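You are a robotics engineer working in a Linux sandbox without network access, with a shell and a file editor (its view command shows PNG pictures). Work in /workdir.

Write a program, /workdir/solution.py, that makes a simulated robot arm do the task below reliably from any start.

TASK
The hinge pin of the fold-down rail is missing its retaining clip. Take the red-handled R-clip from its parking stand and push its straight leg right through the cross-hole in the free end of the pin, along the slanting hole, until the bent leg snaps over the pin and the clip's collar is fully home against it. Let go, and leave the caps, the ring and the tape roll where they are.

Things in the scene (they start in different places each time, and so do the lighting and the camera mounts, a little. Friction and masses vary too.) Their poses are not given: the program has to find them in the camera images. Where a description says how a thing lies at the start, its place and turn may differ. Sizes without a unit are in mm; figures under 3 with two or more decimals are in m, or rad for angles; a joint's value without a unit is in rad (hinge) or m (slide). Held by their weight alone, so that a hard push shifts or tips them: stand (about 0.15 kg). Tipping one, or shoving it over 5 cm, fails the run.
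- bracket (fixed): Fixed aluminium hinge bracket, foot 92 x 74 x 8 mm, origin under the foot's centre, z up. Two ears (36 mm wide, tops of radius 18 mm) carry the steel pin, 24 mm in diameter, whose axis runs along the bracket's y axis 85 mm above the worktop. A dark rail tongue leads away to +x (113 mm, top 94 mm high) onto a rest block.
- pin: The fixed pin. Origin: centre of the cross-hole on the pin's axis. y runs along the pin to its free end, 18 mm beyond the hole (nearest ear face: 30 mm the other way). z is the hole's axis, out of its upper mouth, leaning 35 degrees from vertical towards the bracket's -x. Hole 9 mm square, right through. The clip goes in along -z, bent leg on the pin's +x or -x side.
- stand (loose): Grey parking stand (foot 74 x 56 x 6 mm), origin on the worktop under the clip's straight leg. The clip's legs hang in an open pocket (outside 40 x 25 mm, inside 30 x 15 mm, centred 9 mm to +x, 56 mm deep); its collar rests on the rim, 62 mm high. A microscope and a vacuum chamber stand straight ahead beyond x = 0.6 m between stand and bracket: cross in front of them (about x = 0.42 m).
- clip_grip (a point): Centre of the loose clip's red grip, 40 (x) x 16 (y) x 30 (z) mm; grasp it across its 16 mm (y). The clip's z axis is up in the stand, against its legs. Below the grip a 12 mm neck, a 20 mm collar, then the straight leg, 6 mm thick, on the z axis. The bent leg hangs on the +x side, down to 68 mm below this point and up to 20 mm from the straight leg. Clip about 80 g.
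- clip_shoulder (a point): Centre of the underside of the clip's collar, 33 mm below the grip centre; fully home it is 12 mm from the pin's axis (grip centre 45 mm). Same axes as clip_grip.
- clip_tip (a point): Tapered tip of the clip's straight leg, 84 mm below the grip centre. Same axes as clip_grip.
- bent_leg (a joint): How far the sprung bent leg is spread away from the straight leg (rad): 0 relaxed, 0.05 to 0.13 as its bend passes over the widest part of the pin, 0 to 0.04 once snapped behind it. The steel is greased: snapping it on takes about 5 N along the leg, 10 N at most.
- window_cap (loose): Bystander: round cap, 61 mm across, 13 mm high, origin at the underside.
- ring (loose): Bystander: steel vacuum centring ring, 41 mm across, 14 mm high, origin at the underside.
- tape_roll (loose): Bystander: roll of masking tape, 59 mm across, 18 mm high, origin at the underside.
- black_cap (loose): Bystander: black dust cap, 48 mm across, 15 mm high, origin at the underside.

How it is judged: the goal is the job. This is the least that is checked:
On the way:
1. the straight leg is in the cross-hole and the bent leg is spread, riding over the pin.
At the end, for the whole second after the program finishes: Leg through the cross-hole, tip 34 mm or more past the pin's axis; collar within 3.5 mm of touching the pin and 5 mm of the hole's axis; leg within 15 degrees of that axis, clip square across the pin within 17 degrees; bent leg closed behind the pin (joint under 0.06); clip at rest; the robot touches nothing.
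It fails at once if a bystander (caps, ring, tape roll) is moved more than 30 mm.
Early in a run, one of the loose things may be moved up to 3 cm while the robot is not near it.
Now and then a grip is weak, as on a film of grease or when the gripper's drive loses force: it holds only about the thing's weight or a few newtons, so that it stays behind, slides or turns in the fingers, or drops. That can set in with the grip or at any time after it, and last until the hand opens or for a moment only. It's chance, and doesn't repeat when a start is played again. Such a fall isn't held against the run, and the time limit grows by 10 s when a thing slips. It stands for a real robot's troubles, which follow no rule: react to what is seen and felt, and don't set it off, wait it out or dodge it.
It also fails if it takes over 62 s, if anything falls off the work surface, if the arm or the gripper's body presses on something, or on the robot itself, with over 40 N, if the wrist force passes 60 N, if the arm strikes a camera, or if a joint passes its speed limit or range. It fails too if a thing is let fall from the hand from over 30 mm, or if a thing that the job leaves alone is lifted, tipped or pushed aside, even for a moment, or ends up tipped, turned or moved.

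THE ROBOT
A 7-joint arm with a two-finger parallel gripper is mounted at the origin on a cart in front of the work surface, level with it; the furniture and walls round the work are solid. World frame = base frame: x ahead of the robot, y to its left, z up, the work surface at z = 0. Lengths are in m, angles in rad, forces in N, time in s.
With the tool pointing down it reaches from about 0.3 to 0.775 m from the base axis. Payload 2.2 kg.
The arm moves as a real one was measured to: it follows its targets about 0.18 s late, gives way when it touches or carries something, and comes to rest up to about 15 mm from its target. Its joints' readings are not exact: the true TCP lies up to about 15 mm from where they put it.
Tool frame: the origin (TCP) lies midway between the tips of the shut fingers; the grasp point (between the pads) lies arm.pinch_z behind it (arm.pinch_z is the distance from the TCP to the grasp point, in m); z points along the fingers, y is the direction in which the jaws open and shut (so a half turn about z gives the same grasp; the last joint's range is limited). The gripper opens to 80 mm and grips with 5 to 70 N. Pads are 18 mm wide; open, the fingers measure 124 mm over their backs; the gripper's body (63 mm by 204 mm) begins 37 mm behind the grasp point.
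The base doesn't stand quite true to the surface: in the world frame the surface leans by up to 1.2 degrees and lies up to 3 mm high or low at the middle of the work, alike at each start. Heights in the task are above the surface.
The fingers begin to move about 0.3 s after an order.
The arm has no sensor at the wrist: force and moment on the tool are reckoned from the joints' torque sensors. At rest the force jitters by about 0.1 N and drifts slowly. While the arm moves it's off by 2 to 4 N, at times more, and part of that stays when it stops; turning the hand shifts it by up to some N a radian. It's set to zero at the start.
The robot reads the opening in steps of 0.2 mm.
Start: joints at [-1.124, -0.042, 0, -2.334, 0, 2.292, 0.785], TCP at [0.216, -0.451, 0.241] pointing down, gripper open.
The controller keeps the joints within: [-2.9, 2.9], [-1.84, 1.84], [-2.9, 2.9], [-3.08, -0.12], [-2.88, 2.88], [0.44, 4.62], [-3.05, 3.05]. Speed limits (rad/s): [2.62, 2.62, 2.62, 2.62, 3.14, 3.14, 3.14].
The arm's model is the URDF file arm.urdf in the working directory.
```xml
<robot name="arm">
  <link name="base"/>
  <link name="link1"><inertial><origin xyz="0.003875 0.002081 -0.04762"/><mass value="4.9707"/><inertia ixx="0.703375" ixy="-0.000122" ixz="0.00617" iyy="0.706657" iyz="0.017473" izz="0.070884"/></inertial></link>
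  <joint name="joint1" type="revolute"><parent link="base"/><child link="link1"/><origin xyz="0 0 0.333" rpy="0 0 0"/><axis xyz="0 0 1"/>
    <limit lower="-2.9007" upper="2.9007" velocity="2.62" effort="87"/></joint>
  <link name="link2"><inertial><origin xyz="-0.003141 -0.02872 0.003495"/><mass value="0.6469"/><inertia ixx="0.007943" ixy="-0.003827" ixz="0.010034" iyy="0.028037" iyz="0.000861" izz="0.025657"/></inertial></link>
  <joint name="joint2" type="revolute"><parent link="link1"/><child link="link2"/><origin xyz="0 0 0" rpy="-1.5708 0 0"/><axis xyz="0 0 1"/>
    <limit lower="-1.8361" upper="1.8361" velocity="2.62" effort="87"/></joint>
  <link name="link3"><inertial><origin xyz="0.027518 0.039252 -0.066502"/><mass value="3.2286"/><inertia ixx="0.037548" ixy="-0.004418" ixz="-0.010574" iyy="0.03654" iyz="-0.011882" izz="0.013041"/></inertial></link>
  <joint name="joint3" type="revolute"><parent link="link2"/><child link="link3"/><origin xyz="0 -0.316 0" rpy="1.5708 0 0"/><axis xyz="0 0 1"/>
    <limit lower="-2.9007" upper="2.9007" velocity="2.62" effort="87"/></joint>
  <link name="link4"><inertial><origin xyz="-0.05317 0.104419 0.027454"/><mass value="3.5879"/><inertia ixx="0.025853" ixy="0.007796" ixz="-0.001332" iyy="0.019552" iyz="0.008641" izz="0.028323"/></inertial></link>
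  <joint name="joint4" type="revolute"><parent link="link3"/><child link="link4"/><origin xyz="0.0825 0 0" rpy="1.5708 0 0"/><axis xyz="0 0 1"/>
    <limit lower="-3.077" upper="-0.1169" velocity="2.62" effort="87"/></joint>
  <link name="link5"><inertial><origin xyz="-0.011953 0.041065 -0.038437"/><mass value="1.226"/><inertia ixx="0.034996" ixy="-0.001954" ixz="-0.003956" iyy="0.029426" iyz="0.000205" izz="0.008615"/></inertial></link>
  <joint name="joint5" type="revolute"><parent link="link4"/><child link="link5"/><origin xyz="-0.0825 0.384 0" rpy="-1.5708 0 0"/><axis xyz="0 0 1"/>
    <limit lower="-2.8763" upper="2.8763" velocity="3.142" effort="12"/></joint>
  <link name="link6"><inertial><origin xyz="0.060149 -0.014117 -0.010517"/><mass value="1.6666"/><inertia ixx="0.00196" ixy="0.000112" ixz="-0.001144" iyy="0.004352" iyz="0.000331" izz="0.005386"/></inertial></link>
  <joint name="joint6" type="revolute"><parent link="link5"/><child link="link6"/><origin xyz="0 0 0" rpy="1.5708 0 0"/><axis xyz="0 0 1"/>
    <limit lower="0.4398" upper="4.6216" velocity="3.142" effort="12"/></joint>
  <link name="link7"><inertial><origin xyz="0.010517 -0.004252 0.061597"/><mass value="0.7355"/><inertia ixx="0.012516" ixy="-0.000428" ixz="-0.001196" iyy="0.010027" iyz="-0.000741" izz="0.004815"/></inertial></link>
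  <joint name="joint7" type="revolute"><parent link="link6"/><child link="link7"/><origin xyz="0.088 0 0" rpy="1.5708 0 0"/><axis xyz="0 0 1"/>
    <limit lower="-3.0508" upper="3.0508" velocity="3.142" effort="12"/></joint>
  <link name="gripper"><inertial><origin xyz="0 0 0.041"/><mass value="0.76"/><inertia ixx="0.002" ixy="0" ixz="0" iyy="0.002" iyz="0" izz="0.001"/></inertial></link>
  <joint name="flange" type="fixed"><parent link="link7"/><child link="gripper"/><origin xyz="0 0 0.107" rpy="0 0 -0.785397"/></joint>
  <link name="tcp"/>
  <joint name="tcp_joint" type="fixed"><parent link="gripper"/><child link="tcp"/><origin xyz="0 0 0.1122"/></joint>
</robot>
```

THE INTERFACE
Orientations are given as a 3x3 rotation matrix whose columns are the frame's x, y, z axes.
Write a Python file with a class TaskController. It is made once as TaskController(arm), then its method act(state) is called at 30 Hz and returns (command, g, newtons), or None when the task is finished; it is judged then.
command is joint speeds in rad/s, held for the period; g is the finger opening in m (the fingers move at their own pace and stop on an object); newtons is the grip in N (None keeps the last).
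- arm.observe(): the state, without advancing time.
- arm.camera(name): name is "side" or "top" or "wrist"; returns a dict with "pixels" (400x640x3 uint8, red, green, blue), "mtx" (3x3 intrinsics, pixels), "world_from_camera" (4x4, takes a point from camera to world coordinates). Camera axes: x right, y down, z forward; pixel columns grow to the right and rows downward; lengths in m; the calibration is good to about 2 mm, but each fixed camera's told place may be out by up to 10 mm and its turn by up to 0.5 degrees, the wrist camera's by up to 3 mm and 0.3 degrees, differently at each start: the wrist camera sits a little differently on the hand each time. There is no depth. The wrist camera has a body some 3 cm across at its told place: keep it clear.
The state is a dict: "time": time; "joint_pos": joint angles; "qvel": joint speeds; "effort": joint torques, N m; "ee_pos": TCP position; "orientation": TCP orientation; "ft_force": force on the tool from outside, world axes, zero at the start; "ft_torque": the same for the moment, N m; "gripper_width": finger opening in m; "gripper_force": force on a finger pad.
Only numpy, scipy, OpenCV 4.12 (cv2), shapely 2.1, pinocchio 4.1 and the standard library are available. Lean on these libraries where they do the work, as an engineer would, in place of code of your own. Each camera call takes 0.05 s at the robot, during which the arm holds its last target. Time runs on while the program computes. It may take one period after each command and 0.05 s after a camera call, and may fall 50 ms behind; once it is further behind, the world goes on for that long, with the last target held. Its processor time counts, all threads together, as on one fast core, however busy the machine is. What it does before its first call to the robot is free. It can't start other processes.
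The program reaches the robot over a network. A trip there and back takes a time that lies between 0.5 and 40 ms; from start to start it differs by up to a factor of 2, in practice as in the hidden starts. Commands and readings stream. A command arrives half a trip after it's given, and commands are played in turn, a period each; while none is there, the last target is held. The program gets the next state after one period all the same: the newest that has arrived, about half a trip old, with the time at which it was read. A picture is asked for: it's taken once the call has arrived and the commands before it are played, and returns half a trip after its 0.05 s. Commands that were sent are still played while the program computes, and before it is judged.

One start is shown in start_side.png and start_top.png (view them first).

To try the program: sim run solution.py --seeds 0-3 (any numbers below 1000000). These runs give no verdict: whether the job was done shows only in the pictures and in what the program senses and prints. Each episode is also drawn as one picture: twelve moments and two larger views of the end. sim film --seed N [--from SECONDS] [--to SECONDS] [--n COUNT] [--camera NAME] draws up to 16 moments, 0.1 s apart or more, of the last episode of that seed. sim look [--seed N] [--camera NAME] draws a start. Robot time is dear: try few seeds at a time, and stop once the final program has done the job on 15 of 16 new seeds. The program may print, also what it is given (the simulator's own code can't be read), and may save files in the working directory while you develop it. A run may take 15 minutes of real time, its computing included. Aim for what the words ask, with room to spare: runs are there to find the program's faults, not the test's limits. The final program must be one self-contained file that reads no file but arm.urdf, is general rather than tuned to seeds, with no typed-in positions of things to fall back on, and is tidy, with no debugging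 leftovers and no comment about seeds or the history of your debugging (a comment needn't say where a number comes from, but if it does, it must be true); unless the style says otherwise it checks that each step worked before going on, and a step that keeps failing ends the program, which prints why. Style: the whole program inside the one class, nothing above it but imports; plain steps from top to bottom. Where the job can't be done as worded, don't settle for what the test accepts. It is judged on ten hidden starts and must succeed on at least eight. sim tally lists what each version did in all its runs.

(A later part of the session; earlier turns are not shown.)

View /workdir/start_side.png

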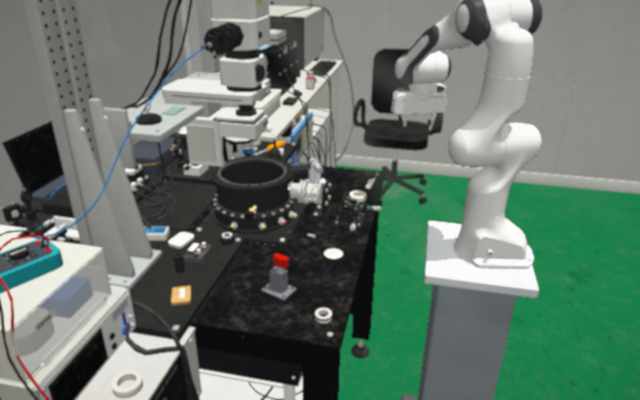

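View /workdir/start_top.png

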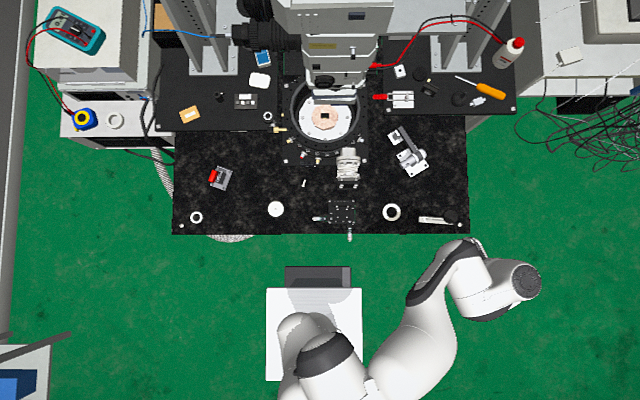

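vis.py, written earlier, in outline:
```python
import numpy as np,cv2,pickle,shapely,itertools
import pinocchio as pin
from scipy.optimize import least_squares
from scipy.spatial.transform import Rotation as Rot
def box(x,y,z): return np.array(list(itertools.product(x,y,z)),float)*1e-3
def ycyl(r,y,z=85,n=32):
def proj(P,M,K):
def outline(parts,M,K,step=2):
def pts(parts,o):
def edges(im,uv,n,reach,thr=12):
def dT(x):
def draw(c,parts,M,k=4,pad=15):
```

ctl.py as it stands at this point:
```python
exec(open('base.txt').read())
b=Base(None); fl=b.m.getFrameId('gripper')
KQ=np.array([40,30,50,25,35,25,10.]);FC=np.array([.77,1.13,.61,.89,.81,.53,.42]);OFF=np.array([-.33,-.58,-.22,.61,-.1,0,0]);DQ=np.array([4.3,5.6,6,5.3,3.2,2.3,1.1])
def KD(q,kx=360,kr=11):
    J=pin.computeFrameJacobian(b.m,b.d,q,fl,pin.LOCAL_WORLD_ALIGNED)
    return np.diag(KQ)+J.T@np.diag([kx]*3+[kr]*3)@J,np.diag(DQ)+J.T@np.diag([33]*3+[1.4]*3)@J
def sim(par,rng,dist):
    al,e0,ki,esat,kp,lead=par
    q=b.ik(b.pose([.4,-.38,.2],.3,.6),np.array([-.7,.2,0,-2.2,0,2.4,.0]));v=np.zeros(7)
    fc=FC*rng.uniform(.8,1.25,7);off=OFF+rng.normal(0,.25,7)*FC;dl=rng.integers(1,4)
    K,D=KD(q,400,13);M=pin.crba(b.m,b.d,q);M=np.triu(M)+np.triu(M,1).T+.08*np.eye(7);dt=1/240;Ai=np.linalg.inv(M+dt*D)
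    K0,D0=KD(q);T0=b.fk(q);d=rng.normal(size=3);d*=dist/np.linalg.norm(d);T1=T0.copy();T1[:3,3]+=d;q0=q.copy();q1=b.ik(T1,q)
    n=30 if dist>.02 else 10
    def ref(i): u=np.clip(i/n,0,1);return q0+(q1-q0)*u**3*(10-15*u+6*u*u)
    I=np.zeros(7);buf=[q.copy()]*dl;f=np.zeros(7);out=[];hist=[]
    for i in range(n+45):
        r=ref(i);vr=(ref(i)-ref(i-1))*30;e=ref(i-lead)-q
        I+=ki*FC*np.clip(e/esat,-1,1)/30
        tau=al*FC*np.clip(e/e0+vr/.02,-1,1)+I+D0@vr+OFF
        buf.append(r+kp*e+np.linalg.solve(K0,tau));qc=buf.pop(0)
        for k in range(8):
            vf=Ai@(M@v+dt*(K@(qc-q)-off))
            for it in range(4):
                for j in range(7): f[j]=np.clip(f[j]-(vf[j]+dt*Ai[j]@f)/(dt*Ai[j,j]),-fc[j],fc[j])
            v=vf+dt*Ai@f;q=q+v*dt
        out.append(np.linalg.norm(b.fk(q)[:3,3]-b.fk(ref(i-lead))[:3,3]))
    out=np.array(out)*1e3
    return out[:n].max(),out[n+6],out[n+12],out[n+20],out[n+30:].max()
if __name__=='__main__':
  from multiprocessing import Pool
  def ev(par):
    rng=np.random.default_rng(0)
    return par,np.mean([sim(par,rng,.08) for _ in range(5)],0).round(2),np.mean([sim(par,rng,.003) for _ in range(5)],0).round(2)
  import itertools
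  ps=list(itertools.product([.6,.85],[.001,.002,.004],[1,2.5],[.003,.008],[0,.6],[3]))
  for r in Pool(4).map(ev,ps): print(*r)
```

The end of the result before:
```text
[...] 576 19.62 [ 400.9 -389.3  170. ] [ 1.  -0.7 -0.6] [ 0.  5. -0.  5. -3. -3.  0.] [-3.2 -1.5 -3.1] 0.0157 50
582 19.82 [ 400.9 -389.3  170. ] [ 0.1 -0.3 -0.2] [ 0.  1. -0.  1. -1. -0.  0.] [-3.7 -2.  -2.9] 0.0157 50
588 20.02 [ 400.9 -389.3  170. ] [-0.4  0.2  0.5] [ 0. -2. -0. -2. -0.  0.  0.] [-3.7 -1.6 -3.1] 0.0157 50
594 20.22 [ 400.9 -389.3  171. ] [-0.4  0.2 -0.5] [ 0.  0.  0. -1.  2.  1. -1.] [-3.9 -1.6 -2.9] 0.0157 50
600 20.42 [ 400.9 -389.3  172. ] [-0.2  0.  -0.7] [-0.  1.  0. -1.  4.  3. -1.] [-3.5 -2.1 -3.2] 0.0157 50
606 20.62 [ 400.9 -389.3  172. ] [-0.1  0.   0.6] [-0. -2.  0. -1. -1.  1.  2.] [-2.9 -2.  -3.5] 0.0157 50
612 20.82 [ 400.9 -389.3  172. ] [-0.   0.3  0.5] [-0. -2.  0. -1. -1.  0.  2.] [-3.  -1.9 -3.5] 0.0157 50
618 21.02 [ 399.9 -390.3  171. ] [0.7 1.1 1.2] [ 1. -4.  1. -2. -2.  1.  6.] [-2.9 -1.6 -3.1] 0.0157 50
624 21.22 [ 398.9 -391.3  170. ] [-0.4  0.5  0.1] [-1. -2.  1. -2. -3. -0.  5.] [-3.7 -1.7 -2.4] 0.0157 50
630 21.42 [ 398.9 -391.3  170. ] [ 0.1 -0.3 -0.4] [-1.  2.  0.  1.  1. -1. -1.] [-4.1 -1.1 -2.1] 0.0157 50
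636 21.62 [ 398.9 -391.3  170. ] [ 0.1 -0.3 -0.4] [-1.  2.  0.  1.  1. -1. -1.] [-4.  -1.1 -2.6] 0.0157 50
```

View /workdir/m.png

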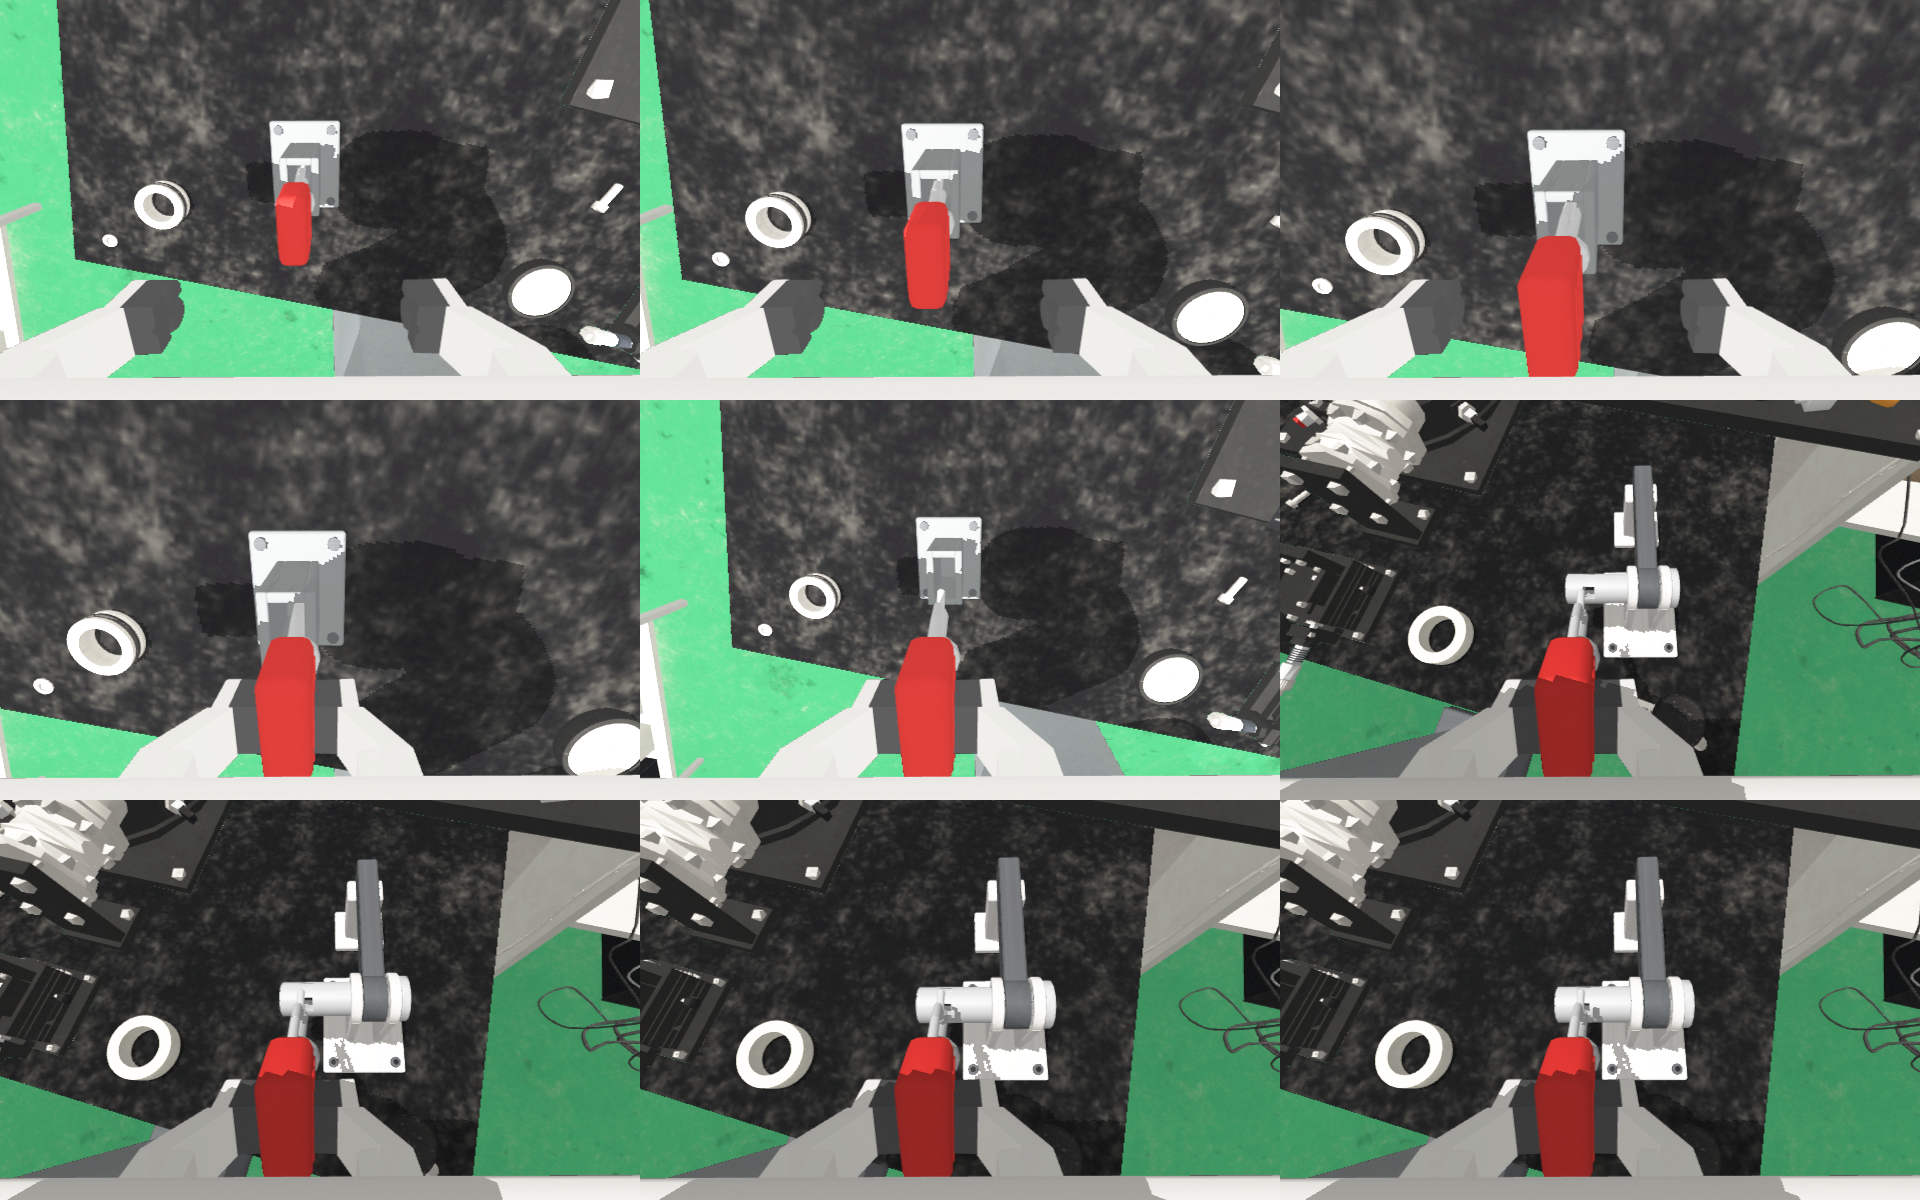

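```bash
cd /workdir; python3 -c "
from vis import *
log,pics=pickle.load(open('d/p2.pkl','rb'))
def z(i,x,y,w,h,k): return cv2.resize(pics[i]['pixels'][y:y+h,x:x+w,::-1],None,fx=k,fy=k,interpolation=cv2.INTER_CUBIC)
tile([z(i,260,170,75,110,8) for i in (4,5,7)],3)
"
```

View /workdir/m.png

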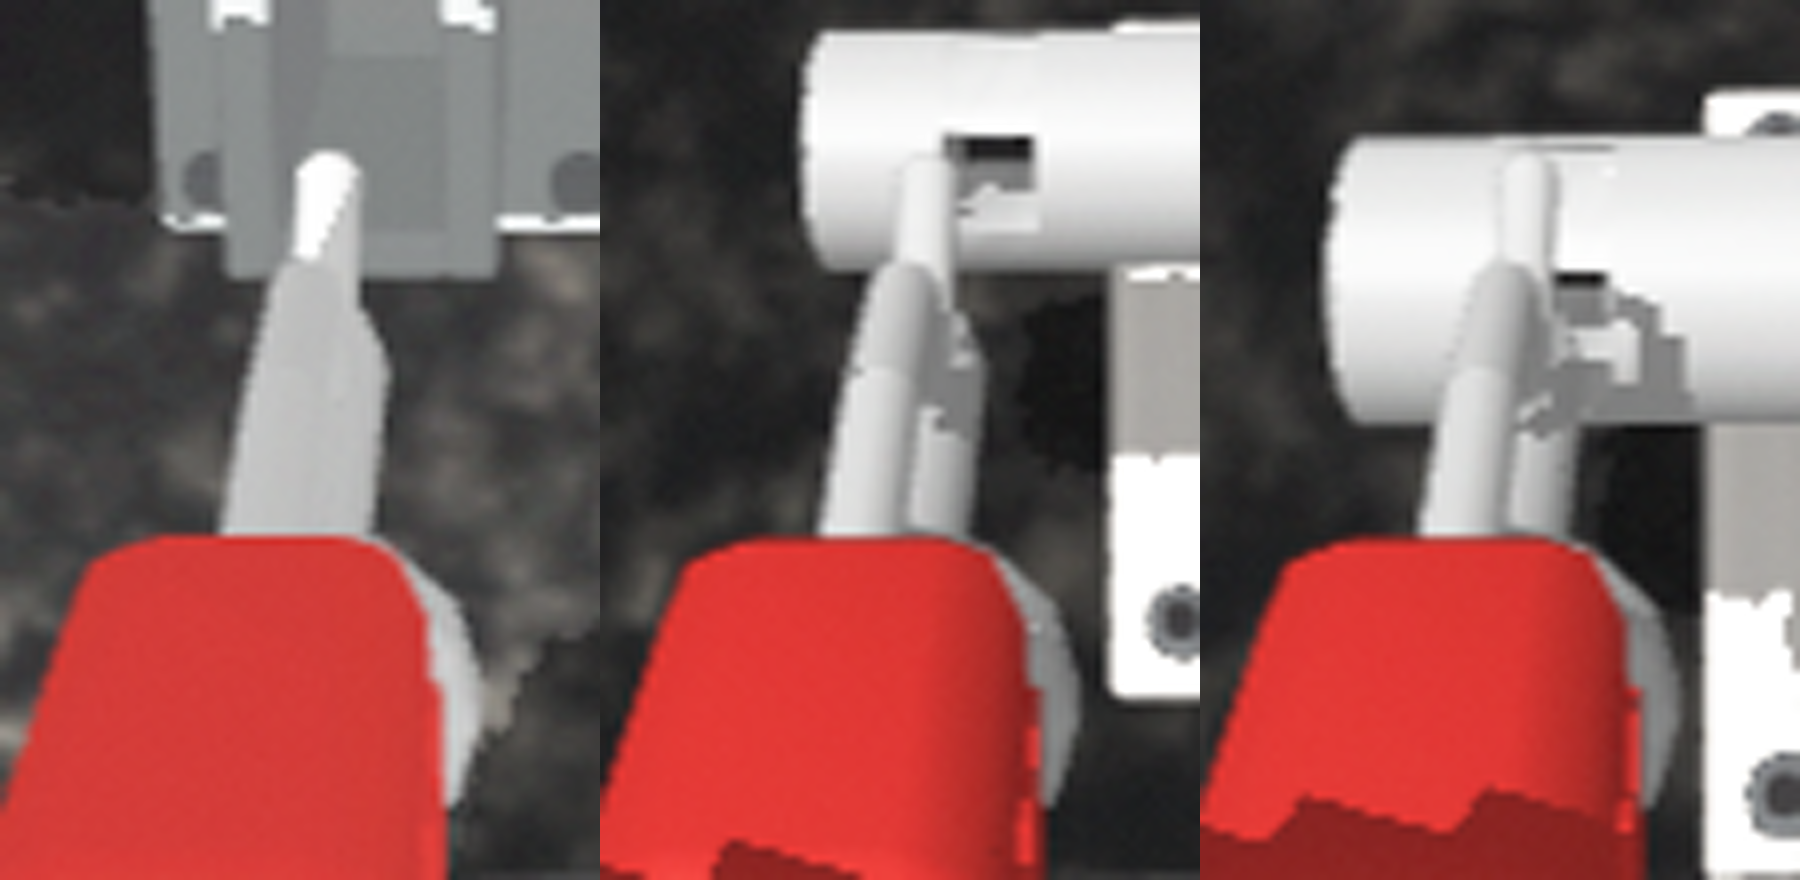

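```bash
cd /workdir; python3 - <<'E'
s=open('ctl.py').read()
s=s.replace("al,e0,ki,esat,kp,lead=par","al,e0,ki,esat,kp,lead,df,mf=par")
s=s.replace("I+=ki*FC*np.clip(e/esat,-1,1)/30","I+=ki*FC*np.clip(e/esat,-1,1)/30/(1+(np.abs(vr).max()/.05)**2)").replace("+D0@vr+OFF","+df*D0@vr+OFF+mf*M@(ref(i)-2*ref(i-1)+ref(i-2))*900")
s=s.replace("[.6,.85],[.001,.002,.004],[1,2.5],[.003,.008],[0,.6],[3]","[.8],[.0012],[1.5],[.004],[.5],[2,3],[.5,.75,1],[0,.6,1]").replace("n=30 if","n=24 if")
open('ctl.py','w').write(s)
E
OMP_NUM_THREADS=1 python3 ctl.py
```

```text
(0.8, 0.0012, 1.5, 0.004, 0.5, 2, 0.5, 0) [12.83  3.04  4.48  2.27  0.95] [1.44 0.74 0.52 0.46 0.4 ]
(0.8, 0.0012, 1.5, 0.004, 0.5, 2, 0.5, 0.6) [8.46 1.71 1.86 1.03 0.65] [1.27 0.62 0.51 0.5  0.47]
(0.8, 0.0012, 1.5, 0.004, 0.5, 2, 0.5, 1) [6.32 1.09 0.68 0.57 0.55] [1.15 0.71 0.49 0.46 0.4 ]
(0.8, 0.0012, 1.5, 0.004, 0.5, 2, 0.75, 0) [11.68  2.56  4.58  2.36  0.92] [1.31 0.73 0.52 0.44 0.39]
(0.8, 0.0012, 1.5, 0.004, 0.5, 2, 0.75, 0.6) [7.05 1.51 2.17 1.29 0.64] [1.14 0.61 0.52 0.46 0.44]
(0.8, 0.0012, 1.5, 0.004, 0.5, 2, 0.75, 1) [5.08 1.39 0.71 0.64 0.57] [1.03 0.71 0.5  0.46 0.44]
(0.8, 0.0012, 1.5, 0.004, 0.5, 2, 1, 0) [13.11  2.53  4.61  2.41  0.97] [1.19 0.74 0.54 0.45 0.42]
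(0.8, 0.0012, 1.5, 0.004, 0.5, 2, 1, 0.6) [8.77 2.27 2.5  1.45 0.68] [1.03 0.58 0.51 0.44 0.41]
(0.8, 0.0012, 1.5, 0.004, 0.5, 2, 1, 1) [7.07 2.32 1.37 0.99 0.56] [0.93 0.68 0.52 0.4  0.38]
(0.8, 0.0012, 1.5, 0.004, 0.5, 3, 0.5, 0) [9.72 2.87 4.15 2.06 0.94] [1.16 0.7  0.45 0.46 0.42]
(0.8, 0.0012, 1.5, 0.004, 0.5, 3, 0.5, 0.6) [5.62 1.82 1.33 1.02 0.66] [1.02 0.74 0.56 0.49 0.47]
(0.8, 0.0012, 1.5, 0.004, 0.5, 3, 0.5, 1) [4.2  0.87 0.9  0.54 0.53] [0.92 0.93 0.5  0.49 0.44]
(0.8, 0.0012, 1.5, 0.004, 0.5, 3, 0.75, 0) [10.47  2.29  4.27  2.16  0.9 ] [1.02 0.68 0.46 0.46 0.42]
(0.8, 0.0012, 1.5, 0.004, 0.5, 3, 0.75, 0.6) [6.52 1.34 1.81 1.16 0.76] [0.89 0.74 0.56 0.49 0.47]
(0.8, 0.0012, 1.5, 0.004, 0.5, 3, 0.75, 1) [5.17 1.24 0.67 0.4  0.45] [0.81 0.92 0.5  0.46 0.44]
(0.8, 0.0012, 1.5, 0.004, 0.5, 3, 1, 0) [13.12  2.16  4.19  2.22  0.8 ] [0.9  0.68 0.48 0.47 0.42]
(0.8, 0.0012, 1.5, 0.004, 0.5, 3, 1, 0.6) [9.82 1.97 1.88 1.04 0.56] [0.78 0.73 0.57 0.46 0.43]
(0.8, 0.0012, 1.5, 0.004, 0.5, 3, 1, 1) [9.29 1.85 1.13 0.79 0.48] [0.74 0.89 0.55 0.49 0.46]
```

```bash
cd /workdir; cat > solution.py <<'E'
import itertools

import cv2
import numpy as np
import pinocchio as pin
import shapely
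from scipy.interpolate import PchipInterpolator


class TaskController:
    """Takes the R-clip from its stand and snaps it onto the hinge pin.

    Poses are 4x4 matrices. Pin and clip are both measured with the wrist camera, so the
    errors of its mount and of the joint readings drop out of their relative pose.
    """

    DT = 1 / 30

    # The job's geometry, in m and rad.
    GRIP_HEIGHT = 0.095   # grip centre above the worktop when parked
    LEG = 0.084           # grip centre to the tip of the straight leg
    HOME = 0.045          # grip centre to the pin's axis when fully home
    PIN_RADIUS = 0.012
    HOLE_LEAN = np.radians(35)
    LANE_X = 0.42         # where to cross in front of the microscope
    TRAVEL_Z = 0.22

    # The arm's servo as identified from its motion, per joint or per Cartesian axis.
    JOINT_STIFFNESS = np.array([40, 30, 50, 25, 35, 25, 10.0])
    JOINT_DAMPING = np.array([4.3, 5.6, 6.0, 5.3, 3.2, 2.3, 1.1])
    HAND_STIFFNESS = np.repeat([360, 11.0], 3)
    HAND_DAMPING = np.repeat([33, 1.4], 3)
    FRICTION = np.array([0.77, 1.13, 0.61, 0.89, 0.81, 0.53, 0.42])
    TORQUE_OFFSET = np.array([-0.33, -0.58, -0.22, 0.61, -0.1, 0, 0])

    def __init__(self, arm):
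        cv2.setNumThreads(1)
        self.arm = arm
        self.model = pin.buildModelFromUrdf("arm.urdf")
        self.data = self.model.createData()
        self.build_shapes()
        self.pin_in_bracket = self.pose([0, 0.046, 0.085], pitch=-self.HOLE_LEAN)
        self.tool_in_clip = self.pose([0, 0, -arm.pinch_z - 0.002]) @ np.diag([1.0, -1, -1, 1])
        self.opening = 0.08
        self.steps = None

    def act(self, state):
        self.state = state
        if self.steps is None:
            self.start_servo()
            self.steps = self.job()
        try:
            speeds = next(self.steps, None)
        except RuntimeError as why:
            print(f"Stopped at {state['time']:.1f} s: {why}")
            return None
        return None if speeds is None else (speeds, self.opening, 60.0)

    # ---------------------------------------------------------------- the job

    def job(self):
        self.survey()
        yield from self.measure_pin()
        yield from self.pick()
        yield from self.carry()
        yield from self.insert()
        yield from self.let_go()

    def survey(self):
        view = self.look("top")
        count, _, stats, centres = cv2.connectedComponentsWithStats((view["red"] > 60).astype(np.uint8))
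        blobs = [(stats[i, cv2.CC_STAT_AREA], self.on_level(view, centres[i], self.GRIP_HEIGHT))
                 for i in range(1, count)]
        blobs = [blob for blob in blobs if blob[1][0] > 0.3 and np.hypot(*blob[1][:2]) < 0.75]
        if not blobs:
            raise RuntimeError("no red grip within reach")
        self.clip = self.pose(max(blobs, key=lambda blob: blob[0])[1])
        across = self.pose(self.clip[:3, 3] * [1, -1, 0])
        self.bracket = self.search(view, "grey", self.bracket_parts, across, np.arange(0, 360, 8), 0.22)

    def measure_pin(self):
        yield from self.move(self.on_hole_axis(0.15, -0.02) @ self.tool_in_clip)
        yield from self.wait(0.2)
        view = self.look()
        guess = self.search(view, "grey", self.bracket_parts, self.bracket, np.arange(-12, 13, 4), 0.05)
        self.bracket, share = self.fit(view, [("grey", self.bracket_parts)], guess, [20] * 3 + [2, 2, 6], 10)
        if share < 0.6:
            raise RuntimeError("the bracket's outline does not match")

    def pick(self):
        above = self.clip @ self.pose([0, 0, 0.11]) @ self.tool_in_clip
        yield from self.cross(above)
        yield from self.wait(0.2)
        view = self.look()
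        self.clip = self.search(view, "red", self.grip_parts, self.clip, np.arange(-90, 90, 6), 0.07)
        self.clip, share = self.fit(view, [("red", self.grip_parts)], self.clip, [10, 10, 10, .5, .5, 8], 6)
        yield from self.move(self.clip @ self.pose([0, 0, 0.035]) @ self.tool_in_clip)
        self.opening = 0.05
        yield from self.settle()
        self.clip, share = self.fit(self.look(), [("red", self.grip_parts)], self.clip, [5, 5, 5, .5, .5, 3], 12)
        yield from self.move(self.clip @ self.tool_in_clip)
        yield from self.settle()
        self.opening = 0.0
        yield from self.wait(0.9)
        self.held = np.linalg.inv(self.tool()) @ self.clip
        self.measure_held()
        yield from self.move(self.clip @ self.pose([0, 0, 0.07]) @ self.tool_in_clip)

    def measure_held(self):
        view = self.look()
        clip, share = self.fit(view, [("red", self.grip_parts)], view["tool"] @ self.held, [3, 3, 3, .3, .5, .3], 10)
        self.held = np.linalg.inv(view["tool"]) @ clip

    def carry(self):
        yield from self.cross(self.on_hole_axis(self.LEG + 0.04, -0.03) @ np.linalg.inv(self.held))
        yield from self.wait(0.3)
        self.measure_held()

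    def insert(self):
        for gap in (0.012, 0.006):
            yield from self.move(self.on_hole_axis(self.LEG + self.PIN_RADIUS + gap) @ np.linalg.inv(self.held))
            yield from self.settle()
            view = self.look()
            self.bracket, share = self.fit(view, [("grey", self.bracket_parts)], self.bracket, [5] * 3 + [1] * 3, 5)
        start = self.LEG + self.PIN_RADIUS + gap
        axis = self.on_hole_axis(0)[:3, 2]
        yield from self.move(self.on_hole_axis(start) @ np.linalg.inv(self.held))
        yield from self.settle()
        rest = self.state["ft_force"]
        for height in np.arange(start, self.HOME - 0.025, -0.025 * self.DT):
            yield self.servo(self.ik(self.on_hole_axis(height) @ np.linalg.inv(self.held)), learn=False)
            if (self.state["ft_force"] - rest) @ axis > 15:
                break
        self.look()
        yield from self.move(self.tool())

    def let_go(self):
        self.opening = 0.04
        yield from self.wait(0.7)
        yield from self.move(self.on_hole_axis(self.HOME + 0.05) @ self.tool_in_clip)
        yield from self.wait(0.3)
        self.look()

    def on_hole_axis(self, height, aside=0.0):
        """The clip's pose when lined up with the hole, its grip `height` from the pin's axis."""
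        return self.bracket @ self.pin_in_bracket @ self.pose([aside, 0, height])

    # ---------------------------------------------------------------- motion

    def start_servo(self):
        self.reference = self.state["joint_pos"].copy()
        self.target = self.reference.copy()
        self.recent = [self.reference] * 3
        self.bias = self.TORQUE_OFFSET.copy()
        self.camera_in_tool = np.linalg.inv(self.tool()) @ self.arm.camera("wrist")["world_from_camera"]

    def servo(self, reference, learn=True):
        """Joint speeds that shift the arm's soft target so that the joints follow `reference`."""
        speed = (reference - self.recent[2]) / self.DT
        acceleration = (reference - 2 * self.recent[2] + self.recent[1]) / self.DT ** 2
        error = self.recent[0] - self.state["joint_pos"]
        self.reference, self.recent = reference, self.recent[1:] + [reference]
        if learn:
            calm = 1 / (1 + (np.abs(speed).max() / 0.05) ** 2)
            self.bias += 1.5 * calm * self.FRICTION * np.clip(error / 0.004, -1, 1) * self.DT
        jacobian = self.jacobian(reference, "gripper")
        stiffness = np.diag(self.JOINT_STIFFNESS) + jacobian.T * self.HAND_STIFFNESS @ jacobian
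        damping = np.diag(self.JOINT_DAMPING) + jacobian.T * self.HAND_DAMPING @ jacobian
        inertia = pin.crba(self.model, self.data, reference) + 0.08 * np.eye(7)
        torque = (self.bias + 0.8 * self.FRICTION * np.clip(error / 0.0012 + speed / 0.02, -1, 1)
                  + 0.6 * damping @ speed + 0.9 * inertia @ np.clip(acceleration, -8, 8))
        wanted = reference + 0.5 * error + np.linalg.solve(stiffness, torque)
        speeds = np.clip((wanted - self.target) / self.DT, -2.2, 2.2)
        self.target = self.target + speeds * self.DT
        return speeds

    def move(self, goal, via=()):
        """A smooth move of the TCP to the pose `goal` through the points `via`."""
        start = self.fk(self.reference)
        points = np.array([start[:3, 3], *via, goal[:3, 3]])
        along = np.r_[0, np.cumsum(np.linalg.norm(np.diff(points, axis=0), axis=1) + 1e-6)]
        path = PchipInterpolator(along / along[-1], points)
        turn = pin.log3(goal[:3, :3] @ start[:3, :3].T)
        seconds = max(0.25 + 2.6 * np.sqrt(along[-1]) + along[-1], 0.3 + 1.3 * np.linalg.norm(turn))
        for u in np.linspace(0, 1, int(seconds / self.DT) + 1)[1:]:
            u = u ** 3 * (10 - 15 * u + 6 * u * u)
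            yield self.servo(self.ik(pin.SE3(pin.exp3(turn * u) @ start[:3, :3], path(u)).homogeneous))

    def cross(self, goal):
        """Move to `goal`, by way of the free lane if it lies on the other side of the microscope."""
        here, there = self.state["ee_pos"][1], goal[1, 3]
        sides = [0.17 * np.sign(here), 0.17 * np.sign(there)] if here * there < 0 else []
        yield from self.move(goal, [[self.LANE_X, y, self.TRAVEL_Z] for y in sides])

    def wait(self, seconds):
        for _ in range(round(seconds / self.DT)):
            yield self.servo(self.reference)

    def settle(self):
        """Wait, for a second at most, until the tool rests on its reference."""
        good = 0
        for _ in range(30):
            yield self.servo(self.reference)
            off = (self.tool() - self.fk(self.reference)) @ [0, 0, 0.04, 1]
            good = good + 1 if np.linalg.norm(off) < 0.0008 else 0
            if good == 4:
                return

    def tool(self):
        return self.fk(self.state["joint_pos"])

    def fk(self, joints):
        pin.framesForwardKinematics(self.model, self.data, joints)
        return self.data.oMf[self.model.getFrameId("tcp")].homogeneous.copy()

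    def jacobian(self, joints, frame):
        return pin.computeFrameJacobian(self.model, self.data, joints, self.model.getFrameId(frame),
                                        pin.LOCAL_WORLD_ALIGNED).copy()

    def ik(self, goal):
        """The joint angles nearest to the present reference that put the TCP at `goal`."""
        joints = self.reference.copy()
        for _ in range(4):
            now = self.fk(joints)
            error = np.r_[goal[:3, 3] - now[:3, 3], pin.log3(goal[:3, :3] @ now[:3, :3].T)]
            jacobian = self.jacobian(joints, "tcp")
            joints += jacobian.T @ np.linalg.solve(jacobian @ jacobian.T + 1e-5 * np.eye(6), error)
        if np.any(joints < self.model.lowerPositionLimit + 0.05) or np.any(joints > self.model.upperPositionLimit - 0.05):
            raise RuntimeError("the move would run a joint into its limit")
        return joints

    @staticmethod
    def pose(position, yaw=0.0, pitch=0.0):
        return pin.SE3(pin.rpy.rpyToMatrix(0.0, pitch, yaw), np.array(position, float)).homogeneous

    # ---------------------------------------------------------------- vision

    def build_shapes(self):
        """Each thing as a list of convex parts, each part as its corner points (given in mm)."""
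        def box(x, y, z):
            return np.array(list(itertools.product(x, y, z)), float)

        def on_pin_axis(radius, ends):
            angles = np.linspace(0, 2 * np.pi, 32, endpoint=False)
            return np.array([(radius * np.cos(a), y, 85 + radius * np.sin(a)) for a in angles for y in ends])

        def rounded(corners, radius):
            ball = [(np.cos(a) * np.cos(b), np.sin(a) * np.cos(b), np.sin(b))
                    for a in np.radians(np.arange(0, 360, 22.5)) for b in np.radians(np.arange(-90, 91, 22.5))]
            return np.vstack([corner + radius * np.array(ball) for corner in np.array(corners, float)])

        self.bracket_parts = [part / 1000 for part in (
            box((-46, 46), (-37, 37), (0, 8)),                                       # foot
            np.vstack([on_pin_axis(18, (-16, 16)), box((-18, 18), (-16, 16), [8])]),  # ears
            on_pin_axis(12, (16, 64)),                                               # pin
            on_pin_axis(16, (-23, -16)),                                             # its head
            box((0, 112.7), (-7.8, 7.8), [94]),                                      # top of the rail
            box((90.5, 110), (-15, 15), (8, 72)),                                    # rest block
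            box((79.5, 121.5), (-25, 25), (0, 8)))]                                  # its foot
        self.grip_parts = [rounded(box((-15, 15), (-3.3, 3.3), (-10, 10)), 5) / 1000]

    def look(self, name="wrist"):
        picture = self.arm.camera(name)
        red, green, blue = cv2.split(picture["pixels"].astype(np.float32))
        camera = picture["world_from_camera"]
        return {"grey": np.minimum(np.minimum(red, green), blue), "red": red - np.maximum(green, blue),
                "mtx": picture["mtx"], "camera": camera, "tool": camera @ np.linalg.inv(self.camera_in_tool)}

    @staticmethod
    def project(view, pose, points):
        seen = np.linalg.solve(view["camera"], pose)
        rays = (points @ seen[:3, :3].T + seen[:3, 3]) @ view["mtx"].T
        return rays[:, :2] / rays[:, 2:]

    @staticmethod
    def on_level(view, pixel, height):
        """The world point at `height` that is seen at `pixel`."""
        eye = view["camera"][:3, 3]
        ray = view["camera"][:3, :3] @ np.linalg.solve(view["mtx"], [*pixel, 1])
        return eye + ray * (height - eye[2]) / ray[2]

    def search(self, view, channel, parts, guess, turns, radius):
        """Rough pose: the turn (degrees) and level shift of `guess` whose silhouette stands out best."""
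        origin = self.project(view, guess, np.zeros((1, 3)))[0]
        per_metre = view["mtx"][0, 0] / np.linalg.norm(view["camera"][:3, 3] - guess[:3, 3])
        scale = min(1.0, 600 / per_metre)
        image = cv2.resize(np.clip(view[channel], 0, 160), None, fx=scale, fy=scale, interpolation=cv2.INTER_AREA)
        span, best = int(radius * per_metre * scale), (-np.inf, None, None)
        for turn in np.radians(turns):
            pose = self.pose(guess[:3, 3], yaw=turn)
            pose[:3, :3] = pose[:3, :3] @ guess[:3, :3]
            hulls = [cv2.convexHull(np.round(self.project(view, pose, part) * scale).astype(np.int32))
                     for part in parts]
            x, y, width, height = np.add(cv2.boundingRect(np.vstack(hulls)), (-4, -4, 8, 8))
            inside = np.zeros((height, width), np.float32)
            cv2.polylines(inside, [], True, 0)
            for hull in hulls:
                cv2.fillConvexPoly(inside, (hull - [x, y]).astype(np.int32), 1)
            rim = cv2.dilate(inside, np.ones((9, 9))) - inside
            size = (int(width + 2 * span), int(height + 2 * span))
            window = cv2.warpAffine(image, np.float32([[1, 0, span - x], [0, 1, span - y]]), size)
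            scores = cv2.matchTemplate(window, inside / inside.sum() - rim / rim.sum(), cv2.TM_CCORR)
            _, score, _, place = cv2.minMaxLoc(scores)
            if score > best[0]:
                best = (score, pose, np.subtract(place, span) / scale)
        score, pose, shift = best
        pose[:3, 3] = self.on_level(view, origin + shift, guess[2, 3])
        return pose

    def outline(self, view, pose, parts, cover):
        """Points of `parts` on their joint silhouette and not behind `cover`, with their outward normals."""
        corners = [self.project(view, pose, part) for part in parts]
        orders = [cv2.convexHull(pixels.astype(np.float32), returnPoints=False)[:, 0] for pixels in corners]
        points, normals = [], []
        for part, pixels, order in zip(parts, corners, orders):
            ring = np.r_[order, order[0]]
            sides = np.diff(pixels[ring], axis=0)
            lengths = np.linalg.norm(sides, axis=1)
            along = np.r_[0, np.cumsum(lengths)]
            marks = np.arange(0.5, along[-1], 2.0)
            side = np.searchsorted(along, marks) - 1
            points.append(np.column_stack([np.interp(marks, along, axis) for axis in part[ring].T]))
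            normals.append(sides[side, ::-1] * [1, -1] / lengths[side, None])
        points, normals = np.vstack(points), np.vstack(normals)
        pixels = self.project(view, pose, points)
        whole = shapely.union_all([shapely.Polygon(p[order]) for p, order in zip(corners, orders)] + cover)
        free = np.all((pixels > 3) & (pixels < [636, 370]), axis=1)
        for step in (0.5, 3.0):
            free &= ~shapely.contains_xy(whole, *(pixels + step * normals).T)
        return points[free], normals[free]

    @staticmethod
    def edge_offsets(image, pixels, normals, reach):
        """How far along each normal the image falls most steeply, and whether that is a real edge."""
        steps = np.arange(-reach - 1, reach + 1.1, 0.5)
        grid = (pixels[:, None] + steps[:, None] * normals[:, None]).astype(np.float32)
        profile = cv2.remap(image, grid, None, cv2.INTER_LINEAR, borderMode=cv2.BORDER_REPLICATE)
        fall = profile[:, :-2] - profile[:, 2:]
        peak = fall[:, 1:-1].argmax(axis=1) + 1
        before, top, after = (fall[np.arange(len(peak)), peak + k] for k in (-1, 0, 1))
        real = (top > 20) & (top >= before) & (top >= after)
        return steps[peak + 1] + 0.25 * (before - after) / np.minimum(before - 2 * top + after, -1e-6), real

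    def fit(self, view, layers, guess, doubt, reach, cover=()):
        """Refine a pose so that its outline lies on the image's edges.

        layers: (channel, parts) pairs, front to back. doubt: how far `guess` may be out along and
        about its own axes (mm, degrees). reach: the same in pixels. Returns the pose and, for the
        worst layer, the share of the outline that lies on an edge.
        """
        doubt = np.array(doubt) * np.repeat([0.001, np.pi / 180], 3)
        change, pose = np.zeros(6), guess
        for reach in (reach, reach, reach / 2 + 1, reach / 4 + 1.5, 2, 2):
            rows, offsets, shares, front = [], [], [], list(cover)
            for channel, parts in layers:
                points, normals = self.outline(view, pose, parts, front)
                if len(points) < 10:
                    return guess, 0.0
                pixels = self.project(view, pose, points)
                offset, real = self.edge_offsets(view[channel], pixels, normals, reach)
                slopes = [(self.project(view, pose @ pin.exp6(1e-5 * unit).homogeneous, points) - pixels) / 1e-5
                          for unit in np.eye(6)]
                rows.append(np.einsum("kni,ni->nk", slopes, normals)[real])
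                offsets.append(offset[real])
                shares.append(np.mean(real & (np.abs(offset) < 1)))
                front.append(self.shadow(view, pose, parts))
            rows, offsets, step = np.vstack(rows), np.concatenate(offsets), np.zeros(6)
            for tolerance in (reach, reach / 2, reach / 4, reach / 4):
                weights = 1 / (1 + ((offsets - rows @ step) / tolerance) ** 2)
                step = np.linalg.solve(rows.T * weights @ rows + np.diag(doubt ** -2),
                                       rows.T @ (weights * offsets) - change / doubt ** 2)
            change += step
            pose = guess @ pin.exp6(change).homogeneous
        return pose, min(shares)

    def shadow(self, view, pose, parts):
        """The region of the image that `parts` hide."""
        hull = cv2.convexHull(self.project(view, pose, np.vstack(parts)).astype(np.float32))
        return shapely.Polygon(hull[:, 0]).buffer(2)
E
cat > dev_tail.txt <<'E'

import pickle, time as _t
_Real=TaskController
class TaskController(_Real):
    def __init__(s,arm):
        np.set_printoptions(precision=1,suppress=True,linewidth=200)
        s.log=[];s.pics=[];s.fits=[]
        class A:
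            pinch_z=arm.pinch_z
            observe=arm.observe
            def camera(_,n):
                c=arm.camera(n);c['t']=s.state['time'];c['n']=n;s.pics.append(c);return c
        super().__init__(A())
    def fit(s,view,layers,guess,*a,**k):
        t=_t.process_time();p,sh=super().fit(view,layers,guess,*a,**k)
        s.fits.append((len(s.pics)-1,layers,guess,p,sh))
        if VERB:
            isb=layers[0][1] is s.bracket_parts
            q=p@s.pin_in_bracket if isb else p
            h=np.linalg.inv(view['tool'])@p@np.diag([1.,-1,-1,1])
            print(f"{s.state['time']:.1f} pic{len(s.pics)-1}",'brk' if isb else 'clip',f'{sh:.2f}',q[:3,3]*1e3,np.degrees(pin.rpy.matrixToRpy(p[:3,:3])),*(() if isb else ('hand',h[:3,3]*1e3,np.degrees(pin.rpy.matrixToRpy(h[:3,:3])))),f'{(_t.process_time()-t)*1e3:.0f}ms')
        return p,sh
    def act(s,st):
        r=super().act(st);s.log.append((st,s.reference.copy()))
        if r is None:
            f=f'd/r{int(_t.time()*100)%10000000}.pkl';pickle.dump((s.log,s.pics,s.fits),open(f,'wb'));print(f)
        return r
VERB=True
E
cat > t_top.py <<'E'
from vis import *
import solution,glob
class A: pinch_z=.0088
s=solution.TaskController(A());s.camera_in_tool=np.eye(4)
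c=pickle.load(open(sorted(glob.glob('d/start*'))[0],'rb'))['top'];ims=[]
import time
for i in [1,2,3,4]+list(range(7,23)):
    c['pixels']=cv2.imread(f'pics/look_{i}.png')[...,::-1];s.arm.camera=lambda n:c;t=time.time();s.survey();print(i,s.clip[:3,3],s.bracket[:3,3],time.time()-t)
    ims.append(draw(c,s.bracket_parts,np.linalg.inv(c['world_from_camera'])@s.bracket,3))
tile(ims,7)
E
python3 t_top.py
```

View /workdir/m.png

```text
1 [0.471 0.292 0.095] [ 0.471 -0.416  0.   ] 0.15291476249694824
2 [0.518 0.266 0.095] [ 0.577 -0.271  0.   ] 0.1274111270904541
3 [0.537 0.322 0.095] [ 0.554 -0.337  0.   ] 0.11983609199523926
4 [0.438 0.303 0.095] [ 0.483 -0.321  0.   ] 0.11084651947021484
7 [0.503 0.3   0.095] [ 0.562 -0.284  0.   ] 0.12482094764709473
8 [0.474 0.229 0.095] [ 0.571 -0.31   0.   ] 0.1294407844543457
9 [0.578 0.298 0.095] [ 0.543 -0.345  0.   ] 0.12615299224853516
10 [0.517 0.253 0.095] [ 0.584 -0.369  0.   ] 0.13026762008666992
11 [0.549 0.256 0.095] [ 0.535 -0.266  0.   ] 0.1343677043914795
12 [0.488 0.284 0.095] [ 0.509 -0.412  0.   ] 0.1338348388671875
13 [0.464 0.196 0.095] [ 0.537 -0.381  0.   ] 0.12772464752197266
14 [0.461 0.314 0.095] [ 0.489 -0.367  0.   ] 0.1255948543548584
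15 [0.451 0.178 0.095] [ 0.458 -0.322  0.   ] 0.12027835845947266
16 [0.504 0.342 0.095] [ 0.616 -0.294  0.   ] 0.07396626472473145
17 [0.442 0.194 0.095] [ 0.574 -0.103  0.   ] 0.08645486831665039
18 [0.491 0.17  0.095] [ 0.526 -0.347  0.   ] 0.11760425567626953
19 [0.59  0.211 0.095] [ 0.611 -0.323  0.   ] 0.10581398010253906
20 [0.439 0.285 0.095] [ 0.536 -0.357  0.   ] 0.07952284812927246
21 [0.594 0.209 0.095] [ 0.573 -0.375  0.   ] 0.08120584487915039
22 [0.482 0.213 0.095] [ 0.531 -0.366  0.   ] 0.13540983200073242
```

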